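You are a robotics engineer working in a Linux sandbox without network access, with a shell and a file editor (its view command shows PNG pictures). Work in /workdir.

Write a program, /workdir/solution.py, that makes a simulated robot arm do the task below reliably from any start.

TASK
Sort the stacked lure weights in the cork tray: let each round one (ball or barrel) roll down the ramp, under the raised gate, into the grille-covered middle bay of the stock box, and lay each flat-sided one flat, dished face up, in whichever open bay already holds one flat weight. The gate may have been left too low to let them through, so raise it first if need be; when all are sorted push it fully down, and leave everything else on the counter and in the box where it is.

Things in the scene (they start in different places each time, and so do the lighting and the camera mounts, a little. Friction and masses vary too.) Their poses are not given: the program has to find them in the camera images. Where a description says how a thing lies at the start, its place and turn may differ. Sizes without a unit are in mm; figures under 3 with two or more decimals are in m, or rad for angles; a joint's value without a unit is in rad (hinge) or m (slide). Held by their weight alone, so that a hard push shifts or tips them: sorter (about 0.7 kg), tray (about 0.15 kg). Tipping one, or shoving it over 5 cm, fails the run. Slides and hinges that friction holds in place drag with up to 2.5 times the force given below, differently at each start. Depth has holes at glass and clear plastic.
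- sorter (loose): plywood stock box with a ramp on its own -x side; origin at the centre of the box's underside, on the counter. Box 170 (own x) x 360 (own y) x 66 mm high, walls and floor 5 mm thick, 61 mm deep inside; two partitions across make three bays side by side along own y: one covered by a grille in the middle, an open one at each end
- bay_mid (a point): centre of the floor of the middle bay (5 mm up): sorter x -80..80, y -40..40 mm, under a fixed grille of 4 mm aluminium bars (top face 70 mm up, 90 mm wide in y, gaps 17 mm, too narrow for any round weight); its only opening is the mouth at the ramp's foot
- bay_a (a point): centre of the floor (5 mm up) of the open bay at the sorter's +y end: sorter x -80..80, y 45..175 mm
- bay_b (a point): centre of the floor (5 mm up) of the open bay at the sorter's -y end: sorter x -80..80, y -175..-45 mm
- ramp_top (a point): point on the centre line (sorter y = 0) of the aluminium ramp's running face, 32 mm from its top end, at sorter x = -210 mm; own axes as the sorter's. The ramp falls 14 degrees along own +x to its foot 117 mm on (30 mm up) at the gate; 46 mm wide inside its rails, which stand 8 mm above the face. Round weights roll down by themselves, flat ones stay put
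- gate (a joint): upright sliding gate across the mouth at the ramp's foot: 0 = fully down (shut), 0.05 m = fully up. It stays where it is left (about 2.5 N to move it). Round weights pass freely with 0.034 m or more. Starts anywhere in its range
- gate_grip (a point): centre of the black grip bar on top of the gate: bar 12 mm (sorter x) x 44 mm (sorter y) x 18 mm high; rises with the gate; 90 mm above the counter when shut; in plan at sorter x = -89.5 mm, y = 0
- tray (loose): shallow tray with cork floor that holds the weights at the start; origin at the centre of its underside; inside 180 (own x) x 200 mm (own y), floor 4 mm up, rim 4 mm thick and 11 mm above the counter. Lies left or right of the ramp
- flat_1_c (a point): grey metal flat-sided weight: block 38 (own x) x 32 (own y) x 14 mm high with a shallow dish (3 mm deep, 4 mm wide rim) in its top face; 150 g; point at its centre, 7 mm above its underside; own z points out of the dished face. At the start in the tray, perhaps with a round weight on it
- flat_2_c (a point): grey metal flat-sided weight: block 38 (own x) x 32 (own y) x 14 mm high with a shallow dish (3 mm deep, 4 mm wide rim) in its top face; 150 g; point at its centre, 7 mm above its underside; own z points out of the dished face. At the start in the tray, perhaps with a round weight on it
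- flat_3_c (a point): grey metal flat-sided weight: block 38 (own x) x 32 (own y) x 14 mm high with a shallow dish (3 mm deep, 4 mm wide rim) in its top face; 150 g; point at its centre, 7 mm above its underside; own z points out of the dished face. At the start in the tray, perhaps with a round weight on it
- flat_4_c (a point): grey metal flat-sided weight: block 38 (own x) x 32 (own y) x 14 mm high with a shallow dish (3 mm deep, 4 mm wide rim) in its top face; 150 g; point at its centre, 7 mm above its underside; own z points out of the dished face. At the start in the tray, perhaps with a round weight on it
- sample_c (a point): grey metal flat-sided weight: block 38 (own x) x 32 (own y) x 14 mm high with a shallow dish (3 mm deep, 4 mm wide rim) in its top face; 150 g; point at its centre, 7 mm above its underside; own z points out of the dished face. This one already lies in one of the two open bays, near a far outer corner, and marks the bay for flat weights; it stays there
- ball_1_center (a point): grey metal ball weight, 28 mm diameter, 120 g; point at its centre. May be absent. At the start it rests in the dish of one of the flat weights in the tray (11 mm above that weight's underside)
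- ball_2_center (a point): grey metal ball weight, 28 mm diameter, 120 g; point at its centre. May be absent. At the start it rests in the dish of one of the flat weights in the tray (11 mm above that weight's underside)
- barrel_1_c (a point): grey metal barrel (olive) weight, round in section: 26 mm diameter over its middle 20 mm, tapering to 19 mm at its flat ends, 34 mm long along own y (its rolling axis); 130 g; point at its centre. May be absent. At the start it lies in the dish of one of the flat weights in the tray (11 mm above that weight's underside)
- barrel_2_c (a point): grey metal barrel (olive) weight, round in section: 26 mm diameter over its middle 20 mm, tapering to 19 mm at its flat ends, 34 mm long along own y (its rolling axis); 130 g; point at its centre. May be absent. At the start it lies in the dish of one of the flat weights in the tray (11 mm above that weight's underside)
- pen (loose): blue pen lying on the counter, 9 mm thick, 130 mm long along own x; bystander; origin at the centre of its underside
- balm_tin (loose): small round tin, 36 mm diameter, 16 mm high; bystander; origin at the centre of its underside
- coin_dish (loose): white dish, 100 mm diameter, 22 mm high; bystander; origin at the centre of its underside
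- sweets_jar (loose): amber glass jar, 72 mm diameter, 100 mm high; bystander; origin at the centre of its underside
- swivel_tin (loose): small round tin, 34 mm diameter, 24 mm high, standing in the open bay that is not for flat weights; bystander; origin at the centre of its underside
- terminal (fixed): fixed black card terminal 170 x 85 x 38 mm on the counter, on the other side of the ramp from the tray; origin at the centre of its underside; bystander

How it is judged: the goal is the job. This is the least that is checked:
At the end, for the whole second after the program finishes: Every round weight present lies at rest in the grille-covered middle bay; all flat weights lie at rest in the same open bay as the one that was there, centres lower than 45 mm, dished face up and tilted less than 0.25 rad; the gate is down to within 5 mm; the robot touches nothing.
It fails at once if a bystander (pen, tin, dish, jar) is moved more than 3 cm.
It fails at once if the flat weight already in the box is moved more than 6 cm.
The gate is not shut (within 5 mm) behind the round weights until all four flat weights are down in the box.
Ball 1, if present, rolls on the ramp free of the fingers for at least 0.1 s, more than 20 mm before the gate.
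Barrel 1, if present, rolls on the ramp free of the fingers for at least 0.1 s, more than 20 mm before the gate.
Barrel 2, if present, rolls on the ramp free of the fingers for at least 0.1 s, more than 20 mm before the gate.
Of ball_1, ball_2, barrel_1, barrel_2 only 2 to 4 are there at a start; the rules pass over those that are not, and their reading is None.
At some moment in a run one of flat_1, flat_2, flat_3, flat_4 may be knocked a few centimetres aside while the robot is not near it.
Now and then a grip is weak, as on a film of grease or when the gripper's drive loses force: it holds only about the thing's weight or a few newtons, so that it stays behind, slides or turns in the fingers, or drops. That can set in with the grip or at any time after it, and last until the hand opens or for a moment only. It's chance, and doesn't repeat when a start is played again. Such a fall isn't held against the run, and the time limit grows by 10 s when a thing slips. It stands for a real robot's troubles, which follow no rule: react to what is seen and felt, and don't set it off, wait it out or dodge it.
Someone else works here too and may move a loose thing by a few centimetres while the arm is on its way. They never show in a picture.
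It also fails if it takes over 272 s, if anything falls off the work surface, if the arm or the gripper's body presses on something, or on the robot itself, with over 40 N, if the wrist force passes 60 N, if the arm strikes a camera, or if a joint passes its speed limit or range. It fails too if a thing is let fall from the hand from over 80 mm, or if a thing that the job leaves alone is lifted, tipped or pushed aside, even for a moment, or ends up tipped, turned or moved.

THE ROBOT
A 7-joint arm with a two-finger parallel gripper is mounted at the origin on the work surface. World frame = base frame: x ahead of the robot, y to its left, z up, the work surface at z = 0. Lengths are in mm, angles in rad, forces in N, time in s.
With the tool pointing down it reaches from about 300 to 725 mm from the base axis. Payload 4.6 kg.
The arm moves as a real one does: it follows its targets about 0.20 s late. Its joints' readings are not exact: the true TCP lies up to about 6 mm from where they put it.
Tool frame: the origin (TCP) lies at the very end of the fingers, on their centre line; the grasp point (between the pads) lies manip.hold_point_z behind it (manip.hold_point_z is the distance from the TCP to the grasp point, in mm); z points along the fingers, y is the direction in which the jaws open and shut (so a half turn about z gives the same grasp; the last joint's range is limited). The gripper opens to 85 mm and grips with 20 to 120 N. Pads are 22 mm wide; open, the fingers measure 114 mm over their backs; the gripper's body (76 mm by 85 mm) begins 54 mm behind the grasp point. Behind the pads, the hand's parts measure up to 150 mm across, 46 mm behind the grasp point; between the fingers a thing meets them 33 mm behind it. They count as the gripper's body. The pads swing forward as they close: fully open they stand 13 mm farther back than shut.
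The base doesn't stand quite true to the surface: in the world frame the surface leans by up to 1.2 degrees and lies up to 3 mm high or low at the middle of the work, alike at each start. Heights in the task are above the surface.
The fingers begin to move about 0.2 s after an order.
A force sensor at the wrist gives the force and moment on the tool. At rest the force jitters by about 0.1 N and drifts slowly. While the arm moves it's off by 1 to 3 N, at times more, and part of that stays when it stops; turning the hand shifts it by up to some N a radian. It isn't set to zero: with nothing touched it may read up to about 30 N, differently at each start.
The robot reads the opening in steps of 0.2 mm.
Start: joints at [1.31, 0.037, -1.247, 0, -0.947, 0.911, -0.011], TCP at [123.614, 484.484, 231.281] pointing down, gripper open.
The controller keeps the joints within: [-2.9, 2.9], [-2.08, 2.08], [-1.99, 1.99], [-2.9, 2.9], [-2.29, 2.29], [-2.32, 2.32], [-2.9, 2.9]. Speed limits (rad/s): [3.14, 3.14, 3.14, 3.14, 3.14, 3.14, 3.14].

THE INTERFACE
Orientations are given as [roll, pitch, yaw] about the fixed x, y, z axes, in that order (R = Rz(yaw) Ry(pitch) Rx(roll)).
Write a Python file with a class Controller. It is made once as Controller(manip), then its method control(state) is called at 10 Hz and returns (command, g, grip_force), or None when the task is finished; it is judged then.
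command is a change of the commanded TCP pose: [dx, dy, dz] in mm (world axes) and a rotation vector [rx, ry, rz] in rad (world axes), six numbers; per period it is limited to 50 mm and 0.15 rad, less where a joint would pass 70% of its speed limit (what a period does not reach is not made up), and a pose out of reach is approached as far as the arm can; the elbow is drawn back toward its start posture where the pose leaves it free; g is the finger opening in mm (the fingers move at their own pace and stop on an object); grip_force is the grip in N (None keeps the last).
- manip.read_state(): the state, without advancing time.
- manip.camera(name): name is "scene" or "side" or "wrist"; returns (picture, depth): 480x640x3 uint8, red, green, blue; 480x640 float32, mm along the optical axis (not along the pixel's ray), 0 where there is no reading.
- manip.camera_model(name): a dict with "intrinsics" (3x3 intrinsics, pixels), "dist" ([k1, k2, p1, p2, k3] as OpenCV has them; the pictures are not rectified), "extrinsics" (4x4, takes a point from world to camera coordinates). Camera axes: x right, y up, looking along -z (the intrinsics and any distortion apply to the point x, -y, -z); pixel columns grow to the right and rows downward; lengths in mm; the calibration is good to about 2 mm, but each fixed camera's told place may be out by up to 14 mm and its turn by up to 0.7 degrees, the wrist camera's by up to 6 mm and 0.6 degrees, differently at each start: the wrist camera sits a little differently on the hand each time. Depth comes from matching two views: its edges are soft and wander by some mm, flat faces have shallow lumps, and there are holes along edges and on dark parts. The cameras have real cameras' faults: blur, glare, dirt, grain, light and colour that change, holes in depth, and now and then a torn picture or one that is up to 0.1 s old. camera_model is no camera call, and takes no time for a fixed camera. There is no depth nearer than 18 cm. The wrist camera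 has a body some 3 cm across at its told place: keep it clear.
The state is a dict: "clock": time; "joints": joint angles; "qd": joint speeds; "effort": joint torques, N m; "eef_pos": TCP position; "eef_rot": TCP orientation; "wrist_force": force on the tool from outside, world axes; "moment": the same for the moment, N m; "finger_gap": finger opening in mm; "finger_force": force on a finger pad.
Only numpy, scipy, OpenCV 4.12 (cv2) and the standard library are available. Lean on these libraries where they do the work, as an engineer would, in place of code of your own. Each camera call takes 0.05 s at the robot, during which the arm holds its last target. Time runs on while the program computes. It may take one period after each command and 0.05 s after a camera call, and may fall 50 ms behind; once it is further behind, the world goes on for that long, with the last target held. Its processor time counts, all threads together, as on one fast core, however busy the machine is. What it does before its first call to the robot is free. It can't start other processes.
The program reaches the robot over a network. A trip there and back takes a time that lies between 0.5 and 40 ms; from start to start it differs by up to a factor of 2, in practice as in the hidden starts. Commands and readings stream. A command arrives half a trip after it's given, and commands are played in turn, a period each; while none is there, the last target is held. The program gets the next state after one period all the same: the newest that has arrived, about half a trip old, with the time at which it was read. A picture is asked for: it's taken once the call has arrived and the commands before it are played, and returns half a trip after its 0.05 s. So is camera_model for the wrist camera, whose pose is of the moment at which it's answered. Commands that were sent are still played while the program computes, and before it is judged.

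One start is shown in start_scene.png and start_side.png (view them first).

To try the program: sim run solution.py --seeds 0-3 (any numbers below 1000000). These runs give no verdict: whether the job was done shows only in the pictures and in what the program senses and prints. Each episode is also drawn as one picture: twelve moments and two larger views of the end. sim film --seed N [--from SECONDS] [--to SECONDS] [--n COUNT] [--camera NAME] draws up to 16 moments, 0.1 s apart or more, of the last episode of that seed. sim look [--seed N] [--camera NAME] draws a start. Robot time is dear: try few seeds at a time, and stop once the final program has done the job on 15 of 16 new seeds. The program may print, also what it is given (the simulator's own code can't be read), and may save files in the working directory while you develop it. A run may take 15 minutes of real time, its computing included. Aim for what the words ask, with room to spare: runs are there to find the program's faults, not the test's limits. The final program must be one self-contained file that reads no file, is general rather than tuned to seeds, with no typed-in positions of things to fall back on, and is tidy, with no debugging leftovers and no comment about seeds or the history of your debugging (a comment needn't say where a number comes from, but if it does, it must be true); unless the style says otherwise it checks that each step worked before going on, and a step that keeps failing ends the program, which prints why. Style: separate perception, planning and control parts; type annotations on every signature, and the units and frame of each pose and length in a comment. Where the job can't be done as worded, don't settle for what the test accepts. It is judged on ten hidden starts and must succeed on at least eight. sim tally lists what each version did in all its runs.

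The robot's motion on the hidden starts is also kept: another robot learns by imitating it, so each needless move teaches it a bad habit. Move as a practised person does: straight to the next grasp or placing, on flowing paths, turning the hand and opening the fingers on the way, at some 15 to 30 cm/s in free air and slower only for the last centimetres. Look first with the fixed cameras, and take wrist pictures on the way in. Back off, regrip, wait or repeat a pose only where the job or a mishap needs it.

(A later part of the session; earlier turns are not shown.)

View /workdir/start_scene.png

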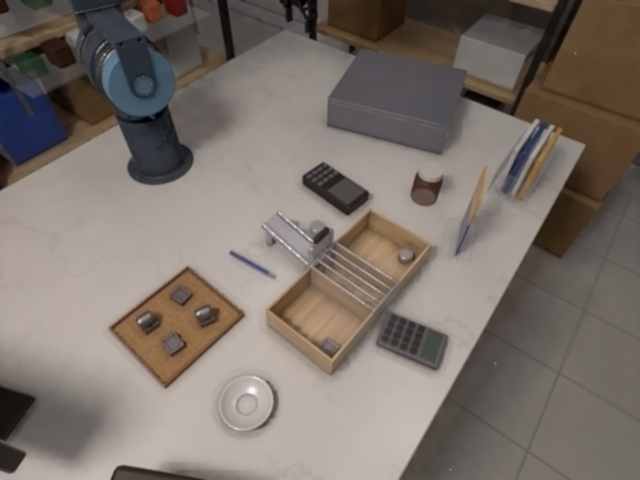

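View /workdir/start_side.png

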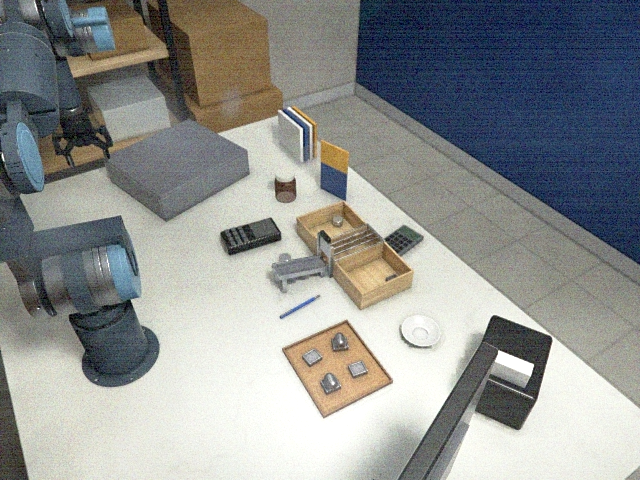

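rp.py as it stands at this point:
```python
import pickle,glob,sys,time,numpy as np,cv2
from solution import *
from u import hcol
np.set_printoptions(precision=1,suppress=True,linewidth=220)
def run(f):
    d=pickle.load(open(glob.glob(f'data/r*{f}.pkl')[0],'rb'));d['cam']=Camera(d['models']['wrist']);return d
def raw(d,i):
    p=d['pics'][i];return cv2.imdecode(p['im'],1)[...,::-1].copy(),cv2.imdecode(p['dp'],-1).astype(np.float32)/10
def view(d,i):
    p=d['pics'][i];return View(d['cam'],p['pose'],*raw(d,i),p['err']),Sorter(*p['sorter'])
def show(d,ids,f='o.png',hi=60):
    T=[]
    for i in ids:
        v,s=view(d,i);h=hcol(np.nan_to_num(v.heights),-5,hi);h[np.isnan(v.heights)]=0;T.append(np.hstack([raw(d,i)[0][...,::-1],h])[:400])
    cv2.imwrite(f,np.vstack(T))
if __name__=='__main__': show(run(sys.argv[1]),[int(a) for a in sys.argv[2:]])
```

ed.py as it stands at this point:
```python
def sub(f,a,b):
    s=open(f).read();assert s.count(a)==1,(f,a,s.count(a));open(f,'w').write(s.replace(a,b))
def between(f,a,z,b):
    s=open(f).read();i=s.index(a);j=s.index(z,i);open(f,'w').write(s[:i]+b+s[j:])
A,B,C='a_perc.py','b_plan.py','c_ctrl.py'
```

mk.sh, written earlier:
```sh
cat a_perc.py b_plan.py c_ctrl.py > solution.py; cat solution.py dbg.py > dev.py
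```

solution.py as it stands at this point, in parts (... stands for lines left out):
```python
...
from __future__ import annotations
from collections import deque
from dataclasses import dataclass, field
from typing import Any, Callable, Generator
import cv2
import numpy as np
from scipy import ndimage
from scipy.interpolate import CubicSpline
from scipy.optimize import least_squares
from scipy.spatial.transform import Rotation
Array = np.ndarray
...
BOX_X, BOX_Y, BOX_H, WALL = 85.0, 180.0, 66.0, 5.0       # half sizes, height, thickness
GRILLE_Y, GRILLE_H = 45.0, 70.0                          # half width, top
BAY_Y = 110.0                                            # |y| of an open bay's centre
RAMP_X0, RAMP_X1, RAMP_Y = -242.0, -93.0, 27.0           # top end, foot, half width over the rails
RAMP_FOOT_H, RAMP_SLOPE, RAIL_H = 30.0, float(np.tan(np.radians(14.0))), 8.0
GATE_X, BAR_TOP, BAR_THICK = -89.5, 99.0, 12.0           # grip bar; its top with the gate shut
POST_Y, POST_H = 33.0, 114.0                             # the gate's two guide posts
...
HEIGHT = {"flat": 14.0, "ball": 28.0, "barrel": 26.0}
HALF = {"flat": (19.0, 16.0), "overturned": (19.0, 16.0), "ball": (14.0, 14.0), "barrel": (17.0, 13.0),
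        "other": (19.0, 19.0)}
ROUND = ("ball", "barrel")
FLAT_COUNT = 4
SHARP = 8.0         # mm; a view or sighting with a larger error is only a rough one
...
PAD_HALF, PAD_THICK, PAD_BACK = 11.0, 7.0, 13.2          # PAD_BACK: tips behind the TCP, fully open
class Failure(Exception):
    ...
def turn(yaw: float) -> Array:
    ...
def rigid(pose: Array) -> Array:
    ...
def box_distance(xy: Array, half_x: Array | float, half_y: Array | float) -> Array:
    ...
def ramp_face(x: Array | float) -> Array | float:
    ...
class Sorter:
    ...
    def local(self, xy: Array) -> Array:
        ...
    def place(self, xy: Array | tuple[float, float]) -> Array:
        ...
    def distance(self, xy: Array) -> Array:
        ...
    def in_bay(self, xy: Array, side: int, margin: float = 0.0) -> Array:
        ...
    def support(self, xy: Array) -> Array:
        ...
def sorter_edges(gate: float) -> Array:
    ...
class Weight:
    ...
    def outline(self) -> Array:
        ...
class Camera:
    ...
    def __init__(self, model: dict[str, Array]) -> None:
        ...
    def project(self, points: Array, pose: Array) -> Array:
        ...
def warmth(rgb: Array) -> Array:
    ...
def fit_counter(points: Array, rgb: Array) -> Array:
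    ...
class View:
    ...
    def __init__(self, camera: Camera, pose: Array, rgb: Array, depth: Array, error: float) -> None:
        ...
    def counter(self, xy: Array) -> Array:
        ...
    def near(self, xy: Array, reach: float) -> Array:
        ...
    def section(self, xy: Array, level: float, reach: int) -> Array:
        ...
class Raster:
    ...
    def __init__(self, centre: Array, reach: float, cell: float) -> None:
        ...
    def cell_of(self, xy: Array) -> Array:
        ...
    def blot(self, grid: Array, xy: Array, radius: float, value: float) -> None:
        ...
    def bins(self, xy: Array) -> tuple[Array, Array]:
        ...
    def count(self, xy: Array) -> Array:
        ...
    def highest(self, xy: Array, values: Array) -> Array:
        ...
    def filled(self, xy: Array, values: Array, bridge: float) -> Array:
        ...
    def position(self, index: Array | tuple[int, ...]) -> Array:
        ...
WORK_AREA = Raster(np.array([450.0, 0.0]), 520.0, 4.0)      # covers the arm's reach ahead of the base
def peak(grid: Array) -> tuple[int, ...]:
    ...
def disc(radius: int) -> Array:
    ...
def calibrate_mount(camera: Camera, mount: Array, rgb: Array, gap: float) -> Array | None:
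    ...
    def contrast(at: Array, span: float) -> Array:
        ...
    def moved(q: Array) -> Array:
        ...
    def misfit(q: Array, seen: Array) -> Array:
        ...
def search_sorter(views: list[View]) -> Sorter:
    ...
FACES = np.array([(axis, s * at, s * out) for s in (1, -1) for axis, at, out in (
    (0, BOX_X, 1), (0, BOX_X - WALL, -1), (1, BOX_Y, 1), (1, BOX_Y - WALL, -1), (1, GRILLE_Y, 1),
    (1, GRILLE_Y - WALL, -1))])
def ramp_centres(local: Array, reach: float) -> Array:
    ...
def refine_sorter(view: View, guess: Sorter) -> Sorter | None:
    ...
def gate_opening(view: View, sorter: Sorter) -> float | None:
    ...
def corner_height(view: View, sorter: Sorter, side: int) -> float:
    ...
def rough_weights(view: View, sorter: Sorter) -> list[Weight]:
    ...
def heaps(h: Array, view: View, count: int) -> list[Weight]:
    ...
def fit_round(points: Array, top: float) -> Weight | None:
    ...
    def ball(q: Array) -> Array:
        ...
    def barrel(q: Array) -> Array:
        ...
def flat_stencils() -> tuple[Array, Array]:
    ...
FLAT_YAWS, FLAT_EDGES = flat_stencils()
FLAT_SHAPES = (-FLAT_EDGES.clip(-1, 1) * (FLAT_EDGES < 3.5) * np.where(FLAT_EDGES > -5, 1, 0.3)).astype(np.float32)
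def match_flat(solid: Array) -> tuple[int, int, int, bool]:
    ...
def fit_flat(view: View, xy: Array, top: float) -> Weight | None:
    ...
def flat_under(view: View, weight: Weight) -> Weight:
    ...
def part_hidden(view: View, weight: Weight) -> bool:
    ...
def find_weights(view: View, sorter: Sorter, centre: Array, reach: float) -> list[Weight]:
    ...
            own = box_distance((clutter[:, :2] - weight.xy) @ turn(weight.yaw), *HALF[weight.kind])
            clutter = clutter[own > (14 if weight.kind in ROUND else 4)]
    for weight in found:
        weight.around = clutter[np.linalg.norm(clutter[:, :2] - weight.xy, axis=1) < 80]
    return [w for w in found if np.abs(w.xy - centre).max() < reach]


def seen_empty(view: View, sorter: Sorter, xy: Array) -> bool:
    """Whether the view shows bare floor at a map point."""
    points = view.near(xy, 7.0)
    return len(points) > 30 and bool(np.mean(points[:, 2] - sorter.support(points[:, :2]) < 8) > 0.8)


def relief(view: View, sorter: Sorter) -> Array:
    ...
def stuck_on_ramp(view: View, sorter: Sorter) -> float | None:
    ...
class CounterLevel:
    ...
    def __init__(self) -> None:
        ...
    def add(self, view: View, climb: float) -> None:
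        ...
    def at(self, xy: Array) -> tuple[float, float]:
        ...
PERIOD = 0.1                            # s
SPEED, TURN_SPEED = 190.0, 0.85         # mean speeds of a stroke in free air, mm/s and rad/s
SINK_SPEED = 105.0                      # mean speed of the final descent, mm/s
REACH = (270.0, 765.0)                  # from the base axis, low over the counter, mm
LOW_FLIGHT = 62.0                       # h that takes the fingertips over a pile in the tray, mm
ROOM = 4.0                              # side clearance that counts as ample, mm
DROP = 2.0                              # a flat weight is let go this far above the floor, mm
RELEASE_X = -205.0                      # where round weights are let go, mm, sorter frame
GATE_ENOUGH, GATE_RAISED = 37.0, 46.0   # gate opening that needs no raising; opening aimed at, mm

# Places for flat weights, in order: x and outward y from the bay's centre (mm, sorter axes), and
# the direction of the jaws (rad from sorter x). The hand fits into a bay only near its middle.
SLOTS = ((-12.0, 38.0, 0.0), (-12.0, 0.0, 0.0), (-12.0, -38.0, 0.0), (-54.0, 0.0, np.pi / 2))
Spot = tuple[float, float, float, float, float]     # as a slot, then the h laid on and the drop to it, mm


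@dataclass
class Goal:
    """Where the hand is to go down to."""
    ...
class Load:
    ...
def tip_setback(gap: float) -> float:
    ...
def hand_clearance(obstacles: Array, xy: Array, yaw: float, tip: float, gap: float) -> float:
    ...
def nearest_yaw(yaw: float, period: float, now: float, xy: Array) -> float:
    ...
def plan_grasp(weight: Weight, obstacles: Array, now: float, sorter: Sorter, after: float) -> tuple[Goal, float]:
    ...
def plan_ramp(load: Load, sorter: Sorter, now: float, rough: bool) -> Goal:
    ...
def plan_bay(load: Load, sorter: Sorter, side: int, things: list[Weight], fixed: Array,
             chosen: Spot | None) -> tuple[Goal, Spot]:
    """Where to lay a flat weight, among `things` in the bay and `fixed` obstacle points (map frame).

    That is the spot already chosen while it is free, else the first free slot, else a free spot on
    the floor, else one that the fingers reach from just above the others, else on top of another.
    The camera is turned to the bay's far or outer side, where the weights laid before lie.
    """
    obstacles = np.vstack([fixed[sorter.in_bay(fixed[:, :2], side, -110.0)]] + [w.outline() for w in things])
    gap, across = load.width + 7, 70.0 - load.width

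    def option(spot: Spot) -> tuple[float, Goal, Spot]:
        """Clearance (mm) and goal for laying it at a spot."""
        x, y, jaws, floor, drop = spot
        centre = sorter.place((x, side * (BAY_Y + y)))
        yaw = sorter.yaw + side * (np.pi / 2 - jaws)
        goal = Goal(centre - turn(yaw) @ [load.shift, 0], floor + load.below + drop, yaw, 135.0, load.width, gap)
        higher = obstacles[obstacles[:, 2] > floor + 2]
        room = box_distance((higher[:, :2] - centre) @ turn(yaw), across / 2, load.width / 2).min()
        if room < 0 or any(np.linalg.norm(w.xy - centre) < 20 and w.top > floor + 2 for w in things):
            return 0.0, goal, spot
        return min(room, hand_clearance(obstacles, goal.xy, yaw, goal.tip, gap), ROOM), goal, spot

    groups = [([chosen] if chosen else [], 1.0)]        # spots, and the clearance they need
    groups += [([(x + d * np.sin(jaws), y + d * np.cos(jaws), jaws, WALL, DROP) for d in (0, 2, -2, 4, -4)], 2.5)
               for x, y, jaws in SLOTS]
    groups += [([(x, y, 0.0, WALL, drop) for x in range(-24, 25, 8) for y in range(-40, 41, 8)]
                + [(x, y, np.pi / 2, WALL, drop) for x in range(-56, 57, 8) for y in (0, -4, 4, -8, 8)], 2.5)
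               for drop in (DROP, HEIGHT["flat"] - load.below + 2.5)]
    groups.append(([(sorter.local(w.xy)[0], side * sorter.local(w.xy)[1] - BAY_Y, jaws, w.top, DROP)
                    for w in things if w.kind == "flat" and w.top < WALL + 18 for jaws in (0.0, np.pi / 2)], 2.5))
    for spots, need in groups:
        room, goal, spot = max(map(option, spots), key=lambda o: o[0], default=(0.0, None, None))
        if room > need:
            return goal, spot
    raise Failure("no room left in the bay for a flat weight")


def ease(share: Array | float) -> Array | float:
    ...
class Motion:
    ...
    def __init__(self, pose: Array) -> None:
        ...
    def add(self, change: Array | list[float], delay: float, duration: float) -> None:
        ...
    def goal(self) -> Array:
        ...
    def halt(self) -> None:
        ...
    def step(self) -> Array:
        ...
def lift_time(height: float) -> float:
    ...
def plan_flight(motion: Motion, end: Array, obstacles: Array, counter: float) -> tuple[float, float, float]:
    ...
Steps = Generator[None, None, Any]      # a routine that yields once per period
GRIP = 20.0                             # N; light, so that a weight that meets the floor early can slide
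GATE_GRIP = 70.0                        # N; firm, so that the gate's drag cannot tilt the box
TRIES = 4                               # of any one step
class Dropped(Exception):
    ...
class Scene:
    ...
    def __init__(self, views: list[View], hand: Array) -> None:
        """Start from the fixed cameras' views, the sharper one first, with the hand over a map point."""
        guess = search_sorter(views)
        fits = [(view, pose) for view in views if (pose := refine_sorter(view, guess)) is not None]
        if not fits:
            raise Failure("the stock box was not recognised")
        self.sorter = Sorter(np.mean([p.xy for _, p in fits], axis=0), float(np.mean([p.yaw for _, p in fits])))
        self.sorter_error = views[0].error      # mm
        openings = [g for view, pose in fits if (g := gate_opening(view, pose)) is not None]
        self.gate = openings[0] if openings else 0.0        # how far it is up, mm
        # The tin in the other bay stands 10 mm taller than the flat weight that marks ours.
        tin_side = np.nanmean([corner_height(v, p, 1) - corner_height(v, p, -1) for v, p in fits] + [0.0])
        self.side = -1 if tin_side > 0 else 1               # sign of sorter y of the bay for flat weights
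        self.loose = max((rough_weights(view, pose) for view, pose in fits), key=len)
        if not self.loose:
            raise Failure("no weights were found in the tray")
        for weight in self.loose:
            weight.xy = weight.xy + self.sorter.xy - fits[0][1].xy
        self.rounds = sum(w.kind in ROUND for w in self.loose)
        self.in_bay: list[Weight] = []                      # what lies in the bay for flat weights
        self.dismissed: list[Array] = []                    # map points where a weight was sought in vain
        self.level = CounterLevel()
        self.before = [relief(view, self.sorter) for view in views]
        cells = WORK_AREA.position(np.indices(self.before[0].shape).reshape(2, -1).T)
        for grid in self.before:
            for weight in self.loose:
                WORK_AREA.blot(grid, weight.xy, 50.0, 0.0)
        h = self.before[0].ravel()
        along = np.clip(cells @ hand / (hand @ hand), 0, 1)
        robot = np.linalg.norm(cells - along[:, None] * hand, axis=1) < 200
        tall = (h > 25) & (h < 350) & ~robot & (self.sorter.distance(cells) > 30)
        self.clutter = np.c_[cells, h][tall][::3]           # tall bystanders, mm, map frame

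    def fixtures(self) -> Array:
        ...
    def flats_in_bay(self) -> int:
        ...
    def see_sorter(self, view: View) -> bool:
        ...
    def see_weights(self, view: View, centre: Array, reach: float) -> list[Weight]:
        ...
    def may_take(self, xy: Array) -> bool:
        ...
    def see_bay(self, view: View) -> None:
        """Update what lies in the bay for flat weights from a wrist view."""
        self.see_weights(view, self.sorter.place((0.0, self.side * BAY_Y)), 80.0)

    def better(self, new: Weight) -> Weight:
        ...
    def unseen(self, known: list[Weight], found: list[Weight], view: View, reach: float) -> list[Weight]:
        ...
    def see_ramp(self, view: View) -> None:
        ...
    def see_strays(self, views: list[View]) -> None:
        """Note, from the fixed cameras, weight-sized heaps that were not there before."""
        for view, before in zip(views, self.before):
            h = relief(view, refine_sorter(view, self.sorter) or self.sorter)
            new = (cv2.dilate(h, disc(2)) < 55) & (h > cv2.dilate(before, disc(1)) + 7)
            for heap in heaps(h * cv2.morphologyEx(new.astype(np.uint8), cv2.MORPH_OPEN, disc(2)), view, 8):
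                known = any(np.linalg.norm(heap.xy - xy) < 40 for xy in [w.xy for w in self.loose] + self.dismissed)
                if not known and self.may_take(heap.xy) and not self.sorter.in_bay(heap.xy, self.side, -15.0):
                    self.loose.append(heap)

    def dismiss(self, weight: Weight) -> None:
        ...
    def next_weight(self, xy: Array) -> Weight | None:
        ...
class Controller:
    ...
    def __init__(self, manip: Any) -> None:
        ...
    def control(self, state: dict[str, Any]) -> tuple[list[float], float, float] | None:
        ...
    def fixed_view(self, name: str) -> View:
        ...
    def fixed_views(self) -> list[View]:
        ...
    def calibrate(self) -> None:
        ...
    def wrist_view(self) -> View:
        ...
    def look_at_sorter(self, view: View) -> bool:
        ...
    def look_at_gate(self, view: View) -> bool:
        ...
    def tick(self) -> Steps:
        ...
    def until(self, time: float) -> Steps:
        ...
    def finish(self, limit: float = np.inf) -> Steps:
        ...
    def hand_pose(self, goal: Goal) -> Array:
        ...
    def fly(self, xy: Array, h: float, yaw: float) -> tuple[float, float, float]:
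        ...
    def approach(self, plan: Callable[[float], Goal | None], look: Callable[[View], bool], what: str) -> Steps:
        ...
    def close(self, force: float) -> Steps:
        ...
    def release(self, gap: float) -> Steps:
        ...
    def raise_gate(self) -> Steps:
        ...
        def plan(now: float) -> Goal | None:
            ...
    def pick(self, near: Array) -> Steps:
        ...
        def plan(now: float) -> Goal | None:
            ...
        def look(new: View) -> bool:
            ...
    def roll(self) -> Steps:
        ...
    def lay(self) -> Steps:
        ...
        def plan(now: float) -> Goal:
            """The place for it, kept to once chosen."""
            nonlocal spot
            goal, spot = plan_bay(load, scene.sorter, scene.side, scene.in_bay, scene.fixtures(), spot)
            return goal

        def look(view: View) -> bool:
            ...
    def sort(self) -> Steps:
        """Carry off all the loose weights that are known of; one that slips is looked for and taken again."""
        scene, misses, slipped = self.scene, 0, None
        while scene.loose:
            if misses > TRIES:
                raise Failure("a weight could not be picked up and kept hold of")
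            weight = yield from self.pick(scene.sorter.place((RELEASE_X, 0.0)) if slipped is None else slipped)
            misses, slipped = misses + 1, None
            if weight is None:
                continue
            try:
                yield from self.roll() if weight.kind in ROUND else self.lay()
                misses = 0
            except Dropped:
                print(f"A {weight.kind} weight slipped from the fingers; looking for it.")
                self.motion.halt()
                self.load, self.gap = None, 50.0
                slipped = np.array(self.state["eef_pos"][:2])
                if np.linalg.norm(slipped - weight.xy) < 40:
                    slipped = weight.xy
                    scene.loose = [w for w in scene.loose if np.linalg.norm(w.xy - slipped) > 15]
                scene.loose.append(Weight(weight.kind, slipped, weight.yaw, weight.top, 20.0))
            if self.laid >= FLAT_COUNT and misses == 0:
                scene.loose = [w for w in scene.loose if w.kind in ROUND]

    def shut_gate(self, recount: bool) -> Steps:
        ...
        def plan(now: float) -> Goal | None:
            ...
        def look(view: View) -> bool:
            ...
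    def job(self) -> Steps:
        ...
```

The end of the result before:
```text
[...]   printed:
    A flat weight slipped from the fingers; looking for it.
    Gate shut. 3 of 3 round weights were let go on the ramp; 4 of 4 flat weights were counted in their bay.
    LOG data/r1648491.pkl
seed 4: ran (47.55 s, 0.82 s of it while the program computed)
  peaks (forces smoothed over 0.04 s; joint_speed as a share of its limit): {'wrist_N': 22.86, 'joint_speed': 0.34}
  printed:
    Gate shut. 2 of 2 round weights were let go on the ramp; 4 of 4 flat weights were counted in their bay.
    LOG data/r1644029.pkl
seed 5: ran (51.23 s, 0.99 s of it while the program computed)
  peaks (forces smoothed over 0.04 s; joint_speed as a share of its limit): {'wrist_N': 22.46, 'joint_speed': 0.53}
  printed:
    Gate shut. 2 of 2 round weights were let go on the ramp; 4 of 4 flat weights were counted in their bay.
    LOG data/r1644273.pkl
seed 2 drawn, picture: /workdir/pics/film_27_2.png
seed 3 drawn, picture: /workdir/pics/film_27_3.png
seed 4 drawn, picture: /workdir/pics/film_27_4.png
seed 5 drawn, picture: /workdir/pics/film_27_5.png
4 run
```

```bash
cd /workdir; cat > sm.py <<'E'
import sys,re
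for f in sys.argv[1:]:
    L=open(f'data/r{f}.txt').read().splitlines();seg=[];print('==',f)
    for l in L:
        if re.match(r'[\d.]+ (pick|roll|lay|shut_gate|raise_gate)$',l): seg.append([l])
        elif seg: seg[-1].append(l)
    for s in seg:
        if sum(' fly ' in l for l in s)>1 or any('SLID' in l or 'False' in l or re.search(r'stuck -',l) for l in s) or ('lay' in s[0] and not any('), 10.5,' in l for l in s)) or any(re.search(r'close -> 31',l) for l in s):
            print('\n'.join(l[:230] for l in s if 'release' not in l and not l.endswith('close')));print()
E
cat > ends.py <<'E'
import sys,cv2,numpy as np,glob
from rp import *
T=[]
for f in sys.argv[1:]:
    d=run(f);i=[k for k,p in enumerate(d['pics']) if 'pose' in p][-2];im=raw(d,i)[0][0:330,60:600,::-1].astype(np.float32);im=np.clip(im*150/np.median(im),0,255).astype(np.uint8).copy();cv2.putText(im,f,(5,320),0,.6,(0,0,255),2);T.append(im)
while len(T)%3:T.append(T[0]*0)
cv2.imwrite('o.png',np.vstack([np.hstack(T[i:i+3]) for i in range(0,len(T),3)]))
E
python3 sm.py 1646526 1648491 1644029 1644273; python3 ends.py 1646526 1648491 1644029 1644273
```

View /workdir/o.png

```text
== 1646526
52.1 lay
52.1   fly [576.2   2.8] 135 -0.06 [0.3 2.3 2.4]
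54.9   pic 24 [575.1   0.4 122. ] err 2.0 dz 0.2 (1.2)
54.9   sorter (array([ 624.5, -112.1]), -0.057)
54.9   found 71ms flat[620.8  42.8]/165/18.7/e3 flat[598.8  14.8]/162/18.6/e3 flat[616.8 -39.2]/177/18.7/e3 flat[678.8  32.8]/84/18.7/e2
54.9   fly [662.5  -8.1] 135 -0.06 [0.  0.8 0.6]
56.1   pic 25 [659.4  -7.1 115.9] err 1.7 dz -0.2 (1.2)
56.1   sorter (array([ 625.5, -111.9]), -0.056)
56.1   found 34ms flat[679.7  31.9]/81/18.7/e2 flat[618.7 -40.1]/3/18.4/e11
56.1   approach -> (array([663.4,  -7.9]), 21.5, -0.06, 44.49)

== 1648491
29.6 lay
29.6   fly [639.6 136.4] 135 1.58 [0.3 2.4 2.5]
32.5   pic 17 [639.6 135.  117.8] err 1.2 dz 0.9 (0.8)
32.5   sorter (array([651.8, -10.8]), 0.006)
32.5   found 20ms flat[693.1 139.2]/93/18.6/e10
32.5   fly [639.1  99.1] 135 1.58 [0.  0.5 0.3]
33.3   pic 18 [639.8 102.4 115.4] err 2.0 dz 0.7 (0.8)
33.3   sorter (array([651.7, -10.9]), 0.005)
33.3   found 23ms flat[693.1 139.1]/93/18.7/e3
33.3   approach -> (array([639.1,  99. ]), 10.5, 1.58, 44.653)

41.9 pick
41.9   fly [ 438.6 -289.7] 112 -0.47 [0.5 2.4 2.7]
44.4   pic 21 [ 465.5 -243.6  152.7] err 13.2 dz -0.3 (1.2)
44.4   found 35ms flat[ 541.2 -372. ]/147/17.7/e14 flat[ 433.2 -289. ]/153/17.6/e14
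45.1   pic 22 [ 439.3 -290.6   97. ] err 1.2 dz -0.5 (1.2)
45.1   found 37ms flat[ 541.2 -372. ]/147/17.9/e2 flat[ 433.2 -289. ]/153/17.8/e2
45.1   approach -> (array([ 438.6, -291.7]), 7.3, -0.47, 52.0)
46.3   close -> 31.459

46.3 lay
46.3   fly [601.   99.6] 135 -0.0 [0.3 2.2 2.3]
46.4   SLID 31.785 9.013621502090245

46.8 pick
46.8   fly [ 433.2 -289. ] 112 1.1 [0.  1.8 1.6]
48.3   pic 23 [ 435.5 -287.4  108.7] err 5.9 dz -0.5 (1.2)
48.3   found 43ms flat[ 540.2 -371. ]/147/17.5/e8 flat[ 433.2 -288. ]/153/17.7/e7
50.3   pic 24 [ 438.3 -290.9   96.5] err 1.3 dz -0.1 (0.7)
50.3   found 55ms flat[ 541.2 -372. ]/147/17.9/e2 flat[ 434.2 -289. ]/153/17.7/e2
50.3   approach -> (array([ 439.6, -291.7]), 7.2, -0.47, 52.0)
51.5   close -> 31.459

== 1644029
18.8 lay
18.8   fly [614.  -78.8] 135 -1.63 [0.3 1.2 1.3]
20.5   pic 11 [610.6 -80.9 116.3] err 2.1 dz 1.0 (1.0)
20.5   sorter (array([634.3,  69.5]), -0.062)
20.5   found 19ms flat[667.5 -77.3]/87/18.7/e11
20.5   fly [615.5 -39.5] 135 -1.63 [0.  0.6 0.4]
21.3   pic 12 [615.6 -40.8 116.3] err 1.1 dz 0.9 (1.1)
21.3   sorter (array([633.3,  69.1]), -0.054)
21.3   found 23ms flat[667.4 -79.7]/87/18.9/e2
21.3   approach -> (array([615.4, -40.1]), 10.5, -1.62, 44.49)

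== 1644273
```

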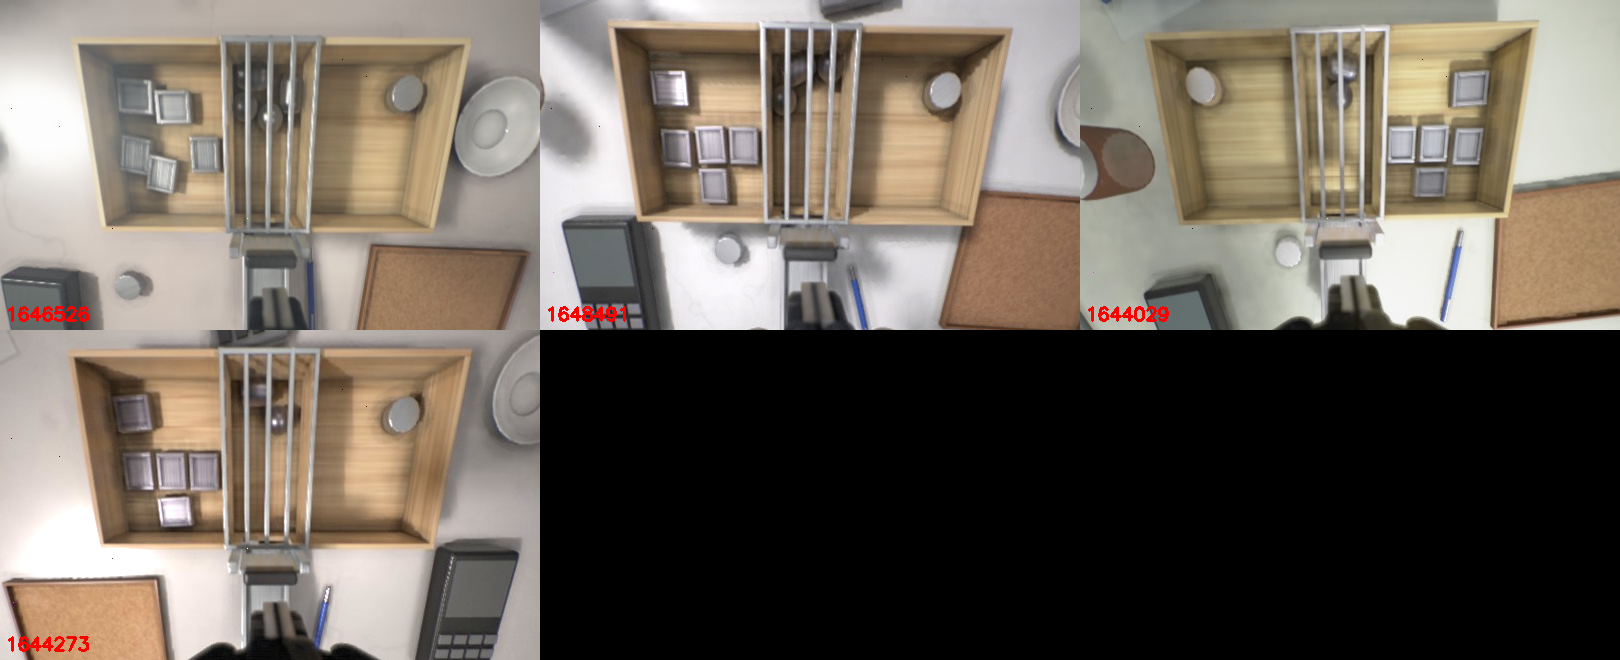

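```bash
cd /workdir; python3 - <<'E'
from ed import *
sub(B,"SLOTS = ((-12.0, 38.0, 0.0), (-12.0, 0.0, 0.0), (-12.0, -38.0, 0.0), (-54.0, 0.0, np.pi / 2))","SLOTS = ((-16.0, 38.0, 0.0), (-14.0, 0.0, 0.0), (-14.0, -38.0, 0.0), (-55.0, 0.0, np.pi / 2))")
sub(B,'''    groups += [([(x + d * np.sin(jaws), y + d * np.cos(jaws), jaws, WALL, DROP) for d in (0, 2, -2, 4, -4)], 2.5)
               for x, y, jaws in SLOTS]''','''    groups += [([(x + dx, y + dy, jaws, WALL, DROP) for dx in (0, -2, -4) for dy in (0, 2, -2, 4, -4)], 2.0)
               for x, y, jaws in SLOTS]''')
sub(B,"gap, across = load.width + 7,","gap, across = load.width + 6,")
sub(A,'''def seen_empty(''','''def unexplained(view: View, sorter: Sorter, side: int, known: list[Weight]) -> Array:
    """Points (N x 3, mm, map frame) on whatever shows in an open bay apart from the known things."""
    raster = Raster(sorter.place((0.0, side * BAY_Y)), 100.0, 2.0)
    points = view.near(raster.position((50, 50)), 100.0)
    points = points[(points[:, 2] > WALL + 9) & (points[:, 2] < 50)]
    points = points[sorter.in_bay(points[:, :2], side, 5.0)]
    for weight in known:
        points = points[box_distance((points[:, :2] - weight.xy) @ turn(weight.yaw), *HALF[weight.kind]) > 4]
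    cells = np.argwhere(cv2.blur(raster.count(points[:, :2]), (3, 3)) > 2)
    return np.c_[raster.position(cells), raster.filled(points[:, :2], points[:, 2], 4.0)[tuple(cells.T)]]


def seen_empty(''')
sub(C,'''self.side * BAY_Y)), 80.0)
''','''self.side * BAY_Y)), 80.0)
        self.bay_clutter = unexplained(view, self.sorter, self.side, self.in_bay)
''')
sub(C,"        self.dismissed: list","        self.bay_clutter = np.empty((0, 3))                 # and parts of things there, mm, map frame\n        self.dismissed: list")
sub(C,"            goal, spot = plan_bay(load, scene.sorter, scene.side, scene.in_bay, scene.fixtures(), spot)","            fixed = np.vstack([scene.fixtures(), scene.bay_clutter])\n            goal, spot = plan_bay(load, scene.sorter, scene.side, scene.in_bay, fixed, spot)")
sub(C,'''                if np.linalg.norm(slipped - weight.xy) < 40:
                    slipped = weight.xy
                    scene.loose = [w for w in scene.loose if np.linalg.norm(w.xy - slipped) > 15]
                scene.loose.append(Weight(weight.kind, slipped, weight.yaw, weight.top, 20.0))
''','''                if np.linalg.norm(slipped - weight.xy) < 25:        # it most likely stayed behind
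                    slipped, weight.error = weight.xy, SHARP
                    scene.loose = [w for w in scene.loose if np.linalg.norm(w.xy - slipped) > 15] + [weight]
                else:
                    scene.loose.append(Weight(weight.kind, slipped, self.motion.pose[3] + np.pi / 2, weight.top, 20.0))
''')
sub(C,"if not known and self.may_take(heap.xy)","if heap.top > 12 and not known and self.may_take(heap.xy)")
sub('dbg.py',"class _M:","""_un=unexplained
def unexplained(*a):
    r=_un(*a);len(r) and _ev('  UNEXPL',len(r),r.mean(0));return r
class _M:""")
sub('sm.py',"'SLID' in l","'SLID' in l or 'UNEX' in l")
E
cat > go.sh <<'E'
sh mk.sh; sim run dev.py --seeds $1 > last.txt; grep -v drawn last.txt | sed 's/(forces.*limit)//'; F=$(grep -o 'r[0-9]*.pkl' last.txt | tr -d 'rpkl.'); python3 sm.py $F; python3 ends.py $F
E
sh go.sh 6-13
```

View /workdir/o.png

```text
seed 6: ran (67.65 s, 0.83 s of it while the program computed)
  peaks : {'wrist_N': 21.4, 'joint_speed': 0.57}; upsets: ['flat_1 knocked at 24.6 s']
  printed:
    A barrel weight slipped from the fingers; looking for it.
    Gate shut. 4 of 4 round weights were let go on the ramp; 4 of 4 flat weights were counted in their bay.
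    LOG data/r1668219.pkl
seed 7: ran (62.07 s, 1.21 s of it while the program computed)
  peaks : {'wrist_N': 22.04, 'joint_speed': 0.43}; upsets: ['flat_2 knocked at 31.8 s']
  printed:
    Gate shut. 3 of 3 round weights were let go on the ramp; 4 of 4 flat weights were counted in their bay.
    LOG data/r1665627.pkl
seed 8: ran (58.03 s, 1.19 s of it while the program computed)
  peaks : {'wrist_N': 28.54, 'joint_speed': 0.53}; upsets: ['flat_4 knocked at 17.7 s']
  printed:
    Gate shut. 3 of 3 round weights were let go on the ramp; 4 of 4 flat weights were counted in their bay.
    LOG data/r1665670.pkl
seed 9: ran (74.75 s, 0.81 s of it while the program computed)
  peaks : {'wrist_N': 21.85, 'joint_speed': 0.55}; upsets: ['flat_4 knocked at 39.2 s']
  printed:
    A barrel weight slipped from the fingers; looking for it.
    Gate shut. 4 of 4 round weights were let go on the ramp; 4 of 4 flat weights were counted in their bay.
    LOG data/r1669418.pkl
seed 10: ran (53.48 s, 0.79 s of it while the program computed)
  peaks : {'wrist_N': 22.97, 'joint_speed': 0.52}; upsets: ['flat_2 knocked at 18.4 s']
  printed:
    Gate shut. 2 of 2 round weights were let go on the ramp; 4 of 4 flat weights were counted in their bay.
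    LOG data/r1674722.pkl
seed 11: ran (52.21 s, 0.81 s of it while the program computed)
  peaks : {'wrist_N': 22.72, 'joint_speed': 0.56}; upsets: ['flat_3 knocked at 24.3 s']
  printed:
    Gate shut. 2 of 2 round weights were let go on the ramp; 4 of 4 flat weights were counted in their bay.
    LOG data/r1674349.pkl
seed 12: ran (49.81 s, 0.81 s of it while the program computed)
  peaks : {'wrist_N': 22.26, 'joint_speed': 0.54}; upsets: ['flat_2 knocked at 15.1 s']
  printed:
    Gate shut. 2 of 2 round weights were let go on the ramp; 4 of 4 flat weights were counted in their bay.
    LOG data/r1676568.pkl
seed 13: ran (69.23 s, 0.87 s of it while the program computed)
  peaks : {'wrist_N': 24.68, 'joint_speed': 0.57}; upsets: ['flat_1 knocked at 48.4 s']
  printed:
    Gate shut. 4 of 4 round weights were let go on the ramp; 4 of 4 flat weights were counted in their bay.
    LOG data/r1680495.pkl
8 run
== 1668219
21.0 roll
21.0   fly [462.1  -7.2] 135 -0.02 [0.2 1.4 1.5]
21.2   SLID 33.904 5.193555057048798

== 1665627
40.7 pick
40.7   fly [ 361.4 -404.3] 112 -0.47 [0.3 2.1 2.2]
43.3   pic 21 [ 363.1 -402.8   97.1] err 1.6 dz -0.8 (1.1)
43.3   found 43ms flat[ 392.4 -430.3]/156/17.9/e2 flat[ 361.4 -404.3]/153/17.9/e2
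43.3   approach -> (array([ 361.4, -404.3]), 7.4, -0.47, 52.0)
44.4   close -> 31.459

== 1665670
12.9 pick
12.9   fly [374.5 259.3] 112 0.04 [0.2 1.2 1.2]
14.0   pic 9 [398.6 170.4 107.5] err 14.2 dz 0.6 (0.9)
14.0   found 85ms flat[449.5 257.3]/153/17.9/e15 barrel[450.6 343.8]/96/40.7/e16 flat[376.5 346.3]/78/16.2/e16 ball[367.9 263.6]/0/42.8/e24
14.7   pic 10 [375.4 258.4  94.2] err 1.1 dz 0.6 (0.9)
14.7   found 59ms barrel[451.1 343.4]/96/40.7/e2 flat[372.5 346.3]/168/17.8/e2 flat[449.5 257.3]/153/17.9/e1 ball[368.5 262.9]/0/43.0/e2
14.7   fly [368.5 262.9] 113 0.04 [0.  0.3 0.4]
15.7   pic 11 [368.7 263.1  95.1] err 0.6 dz 0.6 (0.9)
15.7   found 59ms barrel[451.  343.2]/96/40.6/e1 flat[449.5 256.9]/153/17.9/e1 flat[372.5 346.9]/165/17.9/e2 ball[368.2 262.9]/0/42.8/e1
15.7   approach -> (array([368.2, 262.9]), 22.3, 0.04, 48.0)
16.4   sorter (array([654. ,  37.9]), 0.042)
16.4   stuck None
16.9   close -> 26.243000000000002
16.9   under [368.2 262.9] 24 10.0

19.4 pick
19.4   fly [451.  343.2] 112 0.11 [0.2 1.6 1.6]
21.4   pic 14 [451.2 341.3  92.7] err 1.6 dz 1.0 (1.0)
21.4   found 63ms flat[449.  256.2]/153/17.9/e3 barrel[450.2 355.8]/98/40.8/e2 flat[373.  346.2]/168/17.6/e3
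21.4   fly [450.2 355.8] 112 0.15 [0.  0.4 0.4]
22.4   pic 15 [450.3 355.8  91.9] err 0.6 dz 1.0 (1.0)
22.4   found 63ms flat[449.2 256.8]/153/17.6/e10 barrel[450.4 355.7]/96/40.6/e1 flat[372.2 347.8]/165/17.4/e10
22.4   approach -> (array([450.4, 355.7]), 21.1, 0.11, 54.0)
23.1   sorter (array([654.5,  38.1]), 0.038)
23.1   stuck None
23.4   close -> 33.415
23.4   under [450.4 355.7] 186 4.0

== 1669418
15.9 roll
15.9   fly [467.5 -23. ] 135 0.04 [0.2 1.4 1.4]
16.1   SLID 33.741 9.630590826272964

24.0 roll
24.0   fly [468.  -22.7] 135 0.04 [0.2 1.6 1.6]
25.4   SLID 26.732000000000003 12.432836294174194
26.0   pic 16 [467.8 -20.  121.6] err 1.6 dz -0.2 (0.9)
26.0   sorter (array([673.3, -15.5]), 0.035)
26.0   approach -> (array([468.4, -22.7]), 70.7, 0.04, 40.243)

57.8 pick
57.8   fly [425.9 332.4] 112 0.42 [0.5 2.5 2.8]
60.4   pic 28 [456.4 278.5 153.7] err 13.9 dz -0.1 (0.7)
60.4   found 23ms flat[430.9 335.4]/24/17.7/e15
61.1   pic 29 [426.7 331.4  96.2] err 1.3 dz 0.2 (0.9)
61.1   found 43ms flat[430.9 335.4]/21/17.8/e2
61.1   fly [430.9 335.4] 112 -1.2 [0.  1.9 1.7]
63.3   pic 30 [430.9 336.2  95.2] err 1.1 dz 0.1 (0.9)
63.3   found 23ms flat[429.9 334.4]/21/17.9/e2
63.3   approach -> (array([432. , 328.8]), 7.4, -1.2, 58.0)
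64.4   close -> 37.653

== 1674722
21.1 pick
21.1   fly [ 361.9 -270.2] 112 1.41 [0.4 2.3 2.5]
24.0   pic 12 [ 363.1 -269.    98.4] err 1.0 dz -1.2 (1.0)
24.0   found 39ms flat[ 455.9 -346.2]/99/17.0/e3 flat[ 408.9 -279.2]/168/17.7/e2
24.0   fly [ 408.9 -279.2] 112 1.36 [0.  0.6 0.4]
24.9   pic 13 [ 405.8 -278.6   95.1] err 2.1 dz -0.1 (0.9)
24.9   found 40ms flat[ 372.9 -349.2]/75/15.9/e12 flat[ 408.9 -279.2]/168/17.7/e3
24.9   approach -> (array([ 408.9, -279.2]), 7.2, 1.36, 58.0)
26.0   close -> 37.653

29.7 pick
29.7   fly [ 455.9 -346.2] 112 0.16 [0.3 2.2 2.3]
32.4   pic 15 [ 456.8 -344.6   96.1] err 1.4 dz -0.3 (1.0)
32.4   found 39ms flat[ 370.9 -348.2]/165/17.6/e3 flat[ 453.9 -347.2]/6/17.7/e2
32.4   fly [ 453.9 -347.2] 112 1.68 [0.  1.8 1.6]
34.5   pic 16 [ 454.4 -347.3   95.2] err 0.9 dz 0.2 (1.0)
34.5   found 51ms flat[ 369.9 -348.2]/165/17.7/e2 flat[ 452.9 -347.2]/6/17.7/e2
34.5   approach -> (array([ 452.9, -347.2]), 7.2, 1.68, 58.0)
35.7   close -> 37.49

== 1674349
== 1676568
29.1 pick
29.1   fly [ 525.5 -351.5] 112 -0.05 [0.3 1.8 1.9]
31.4   pic 16 [ 527.  -349.2   97.3] err 2.2 dz 0.6 (0.7)
31.4   found 35ms flat[ 526.5 -348.5]/177/17.9/e3
31.4   approach -> (array([ 526.5, -348.5]), 7.4, -0.05, 52.0)
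32.6   close -> 31.459

== 1680495
```

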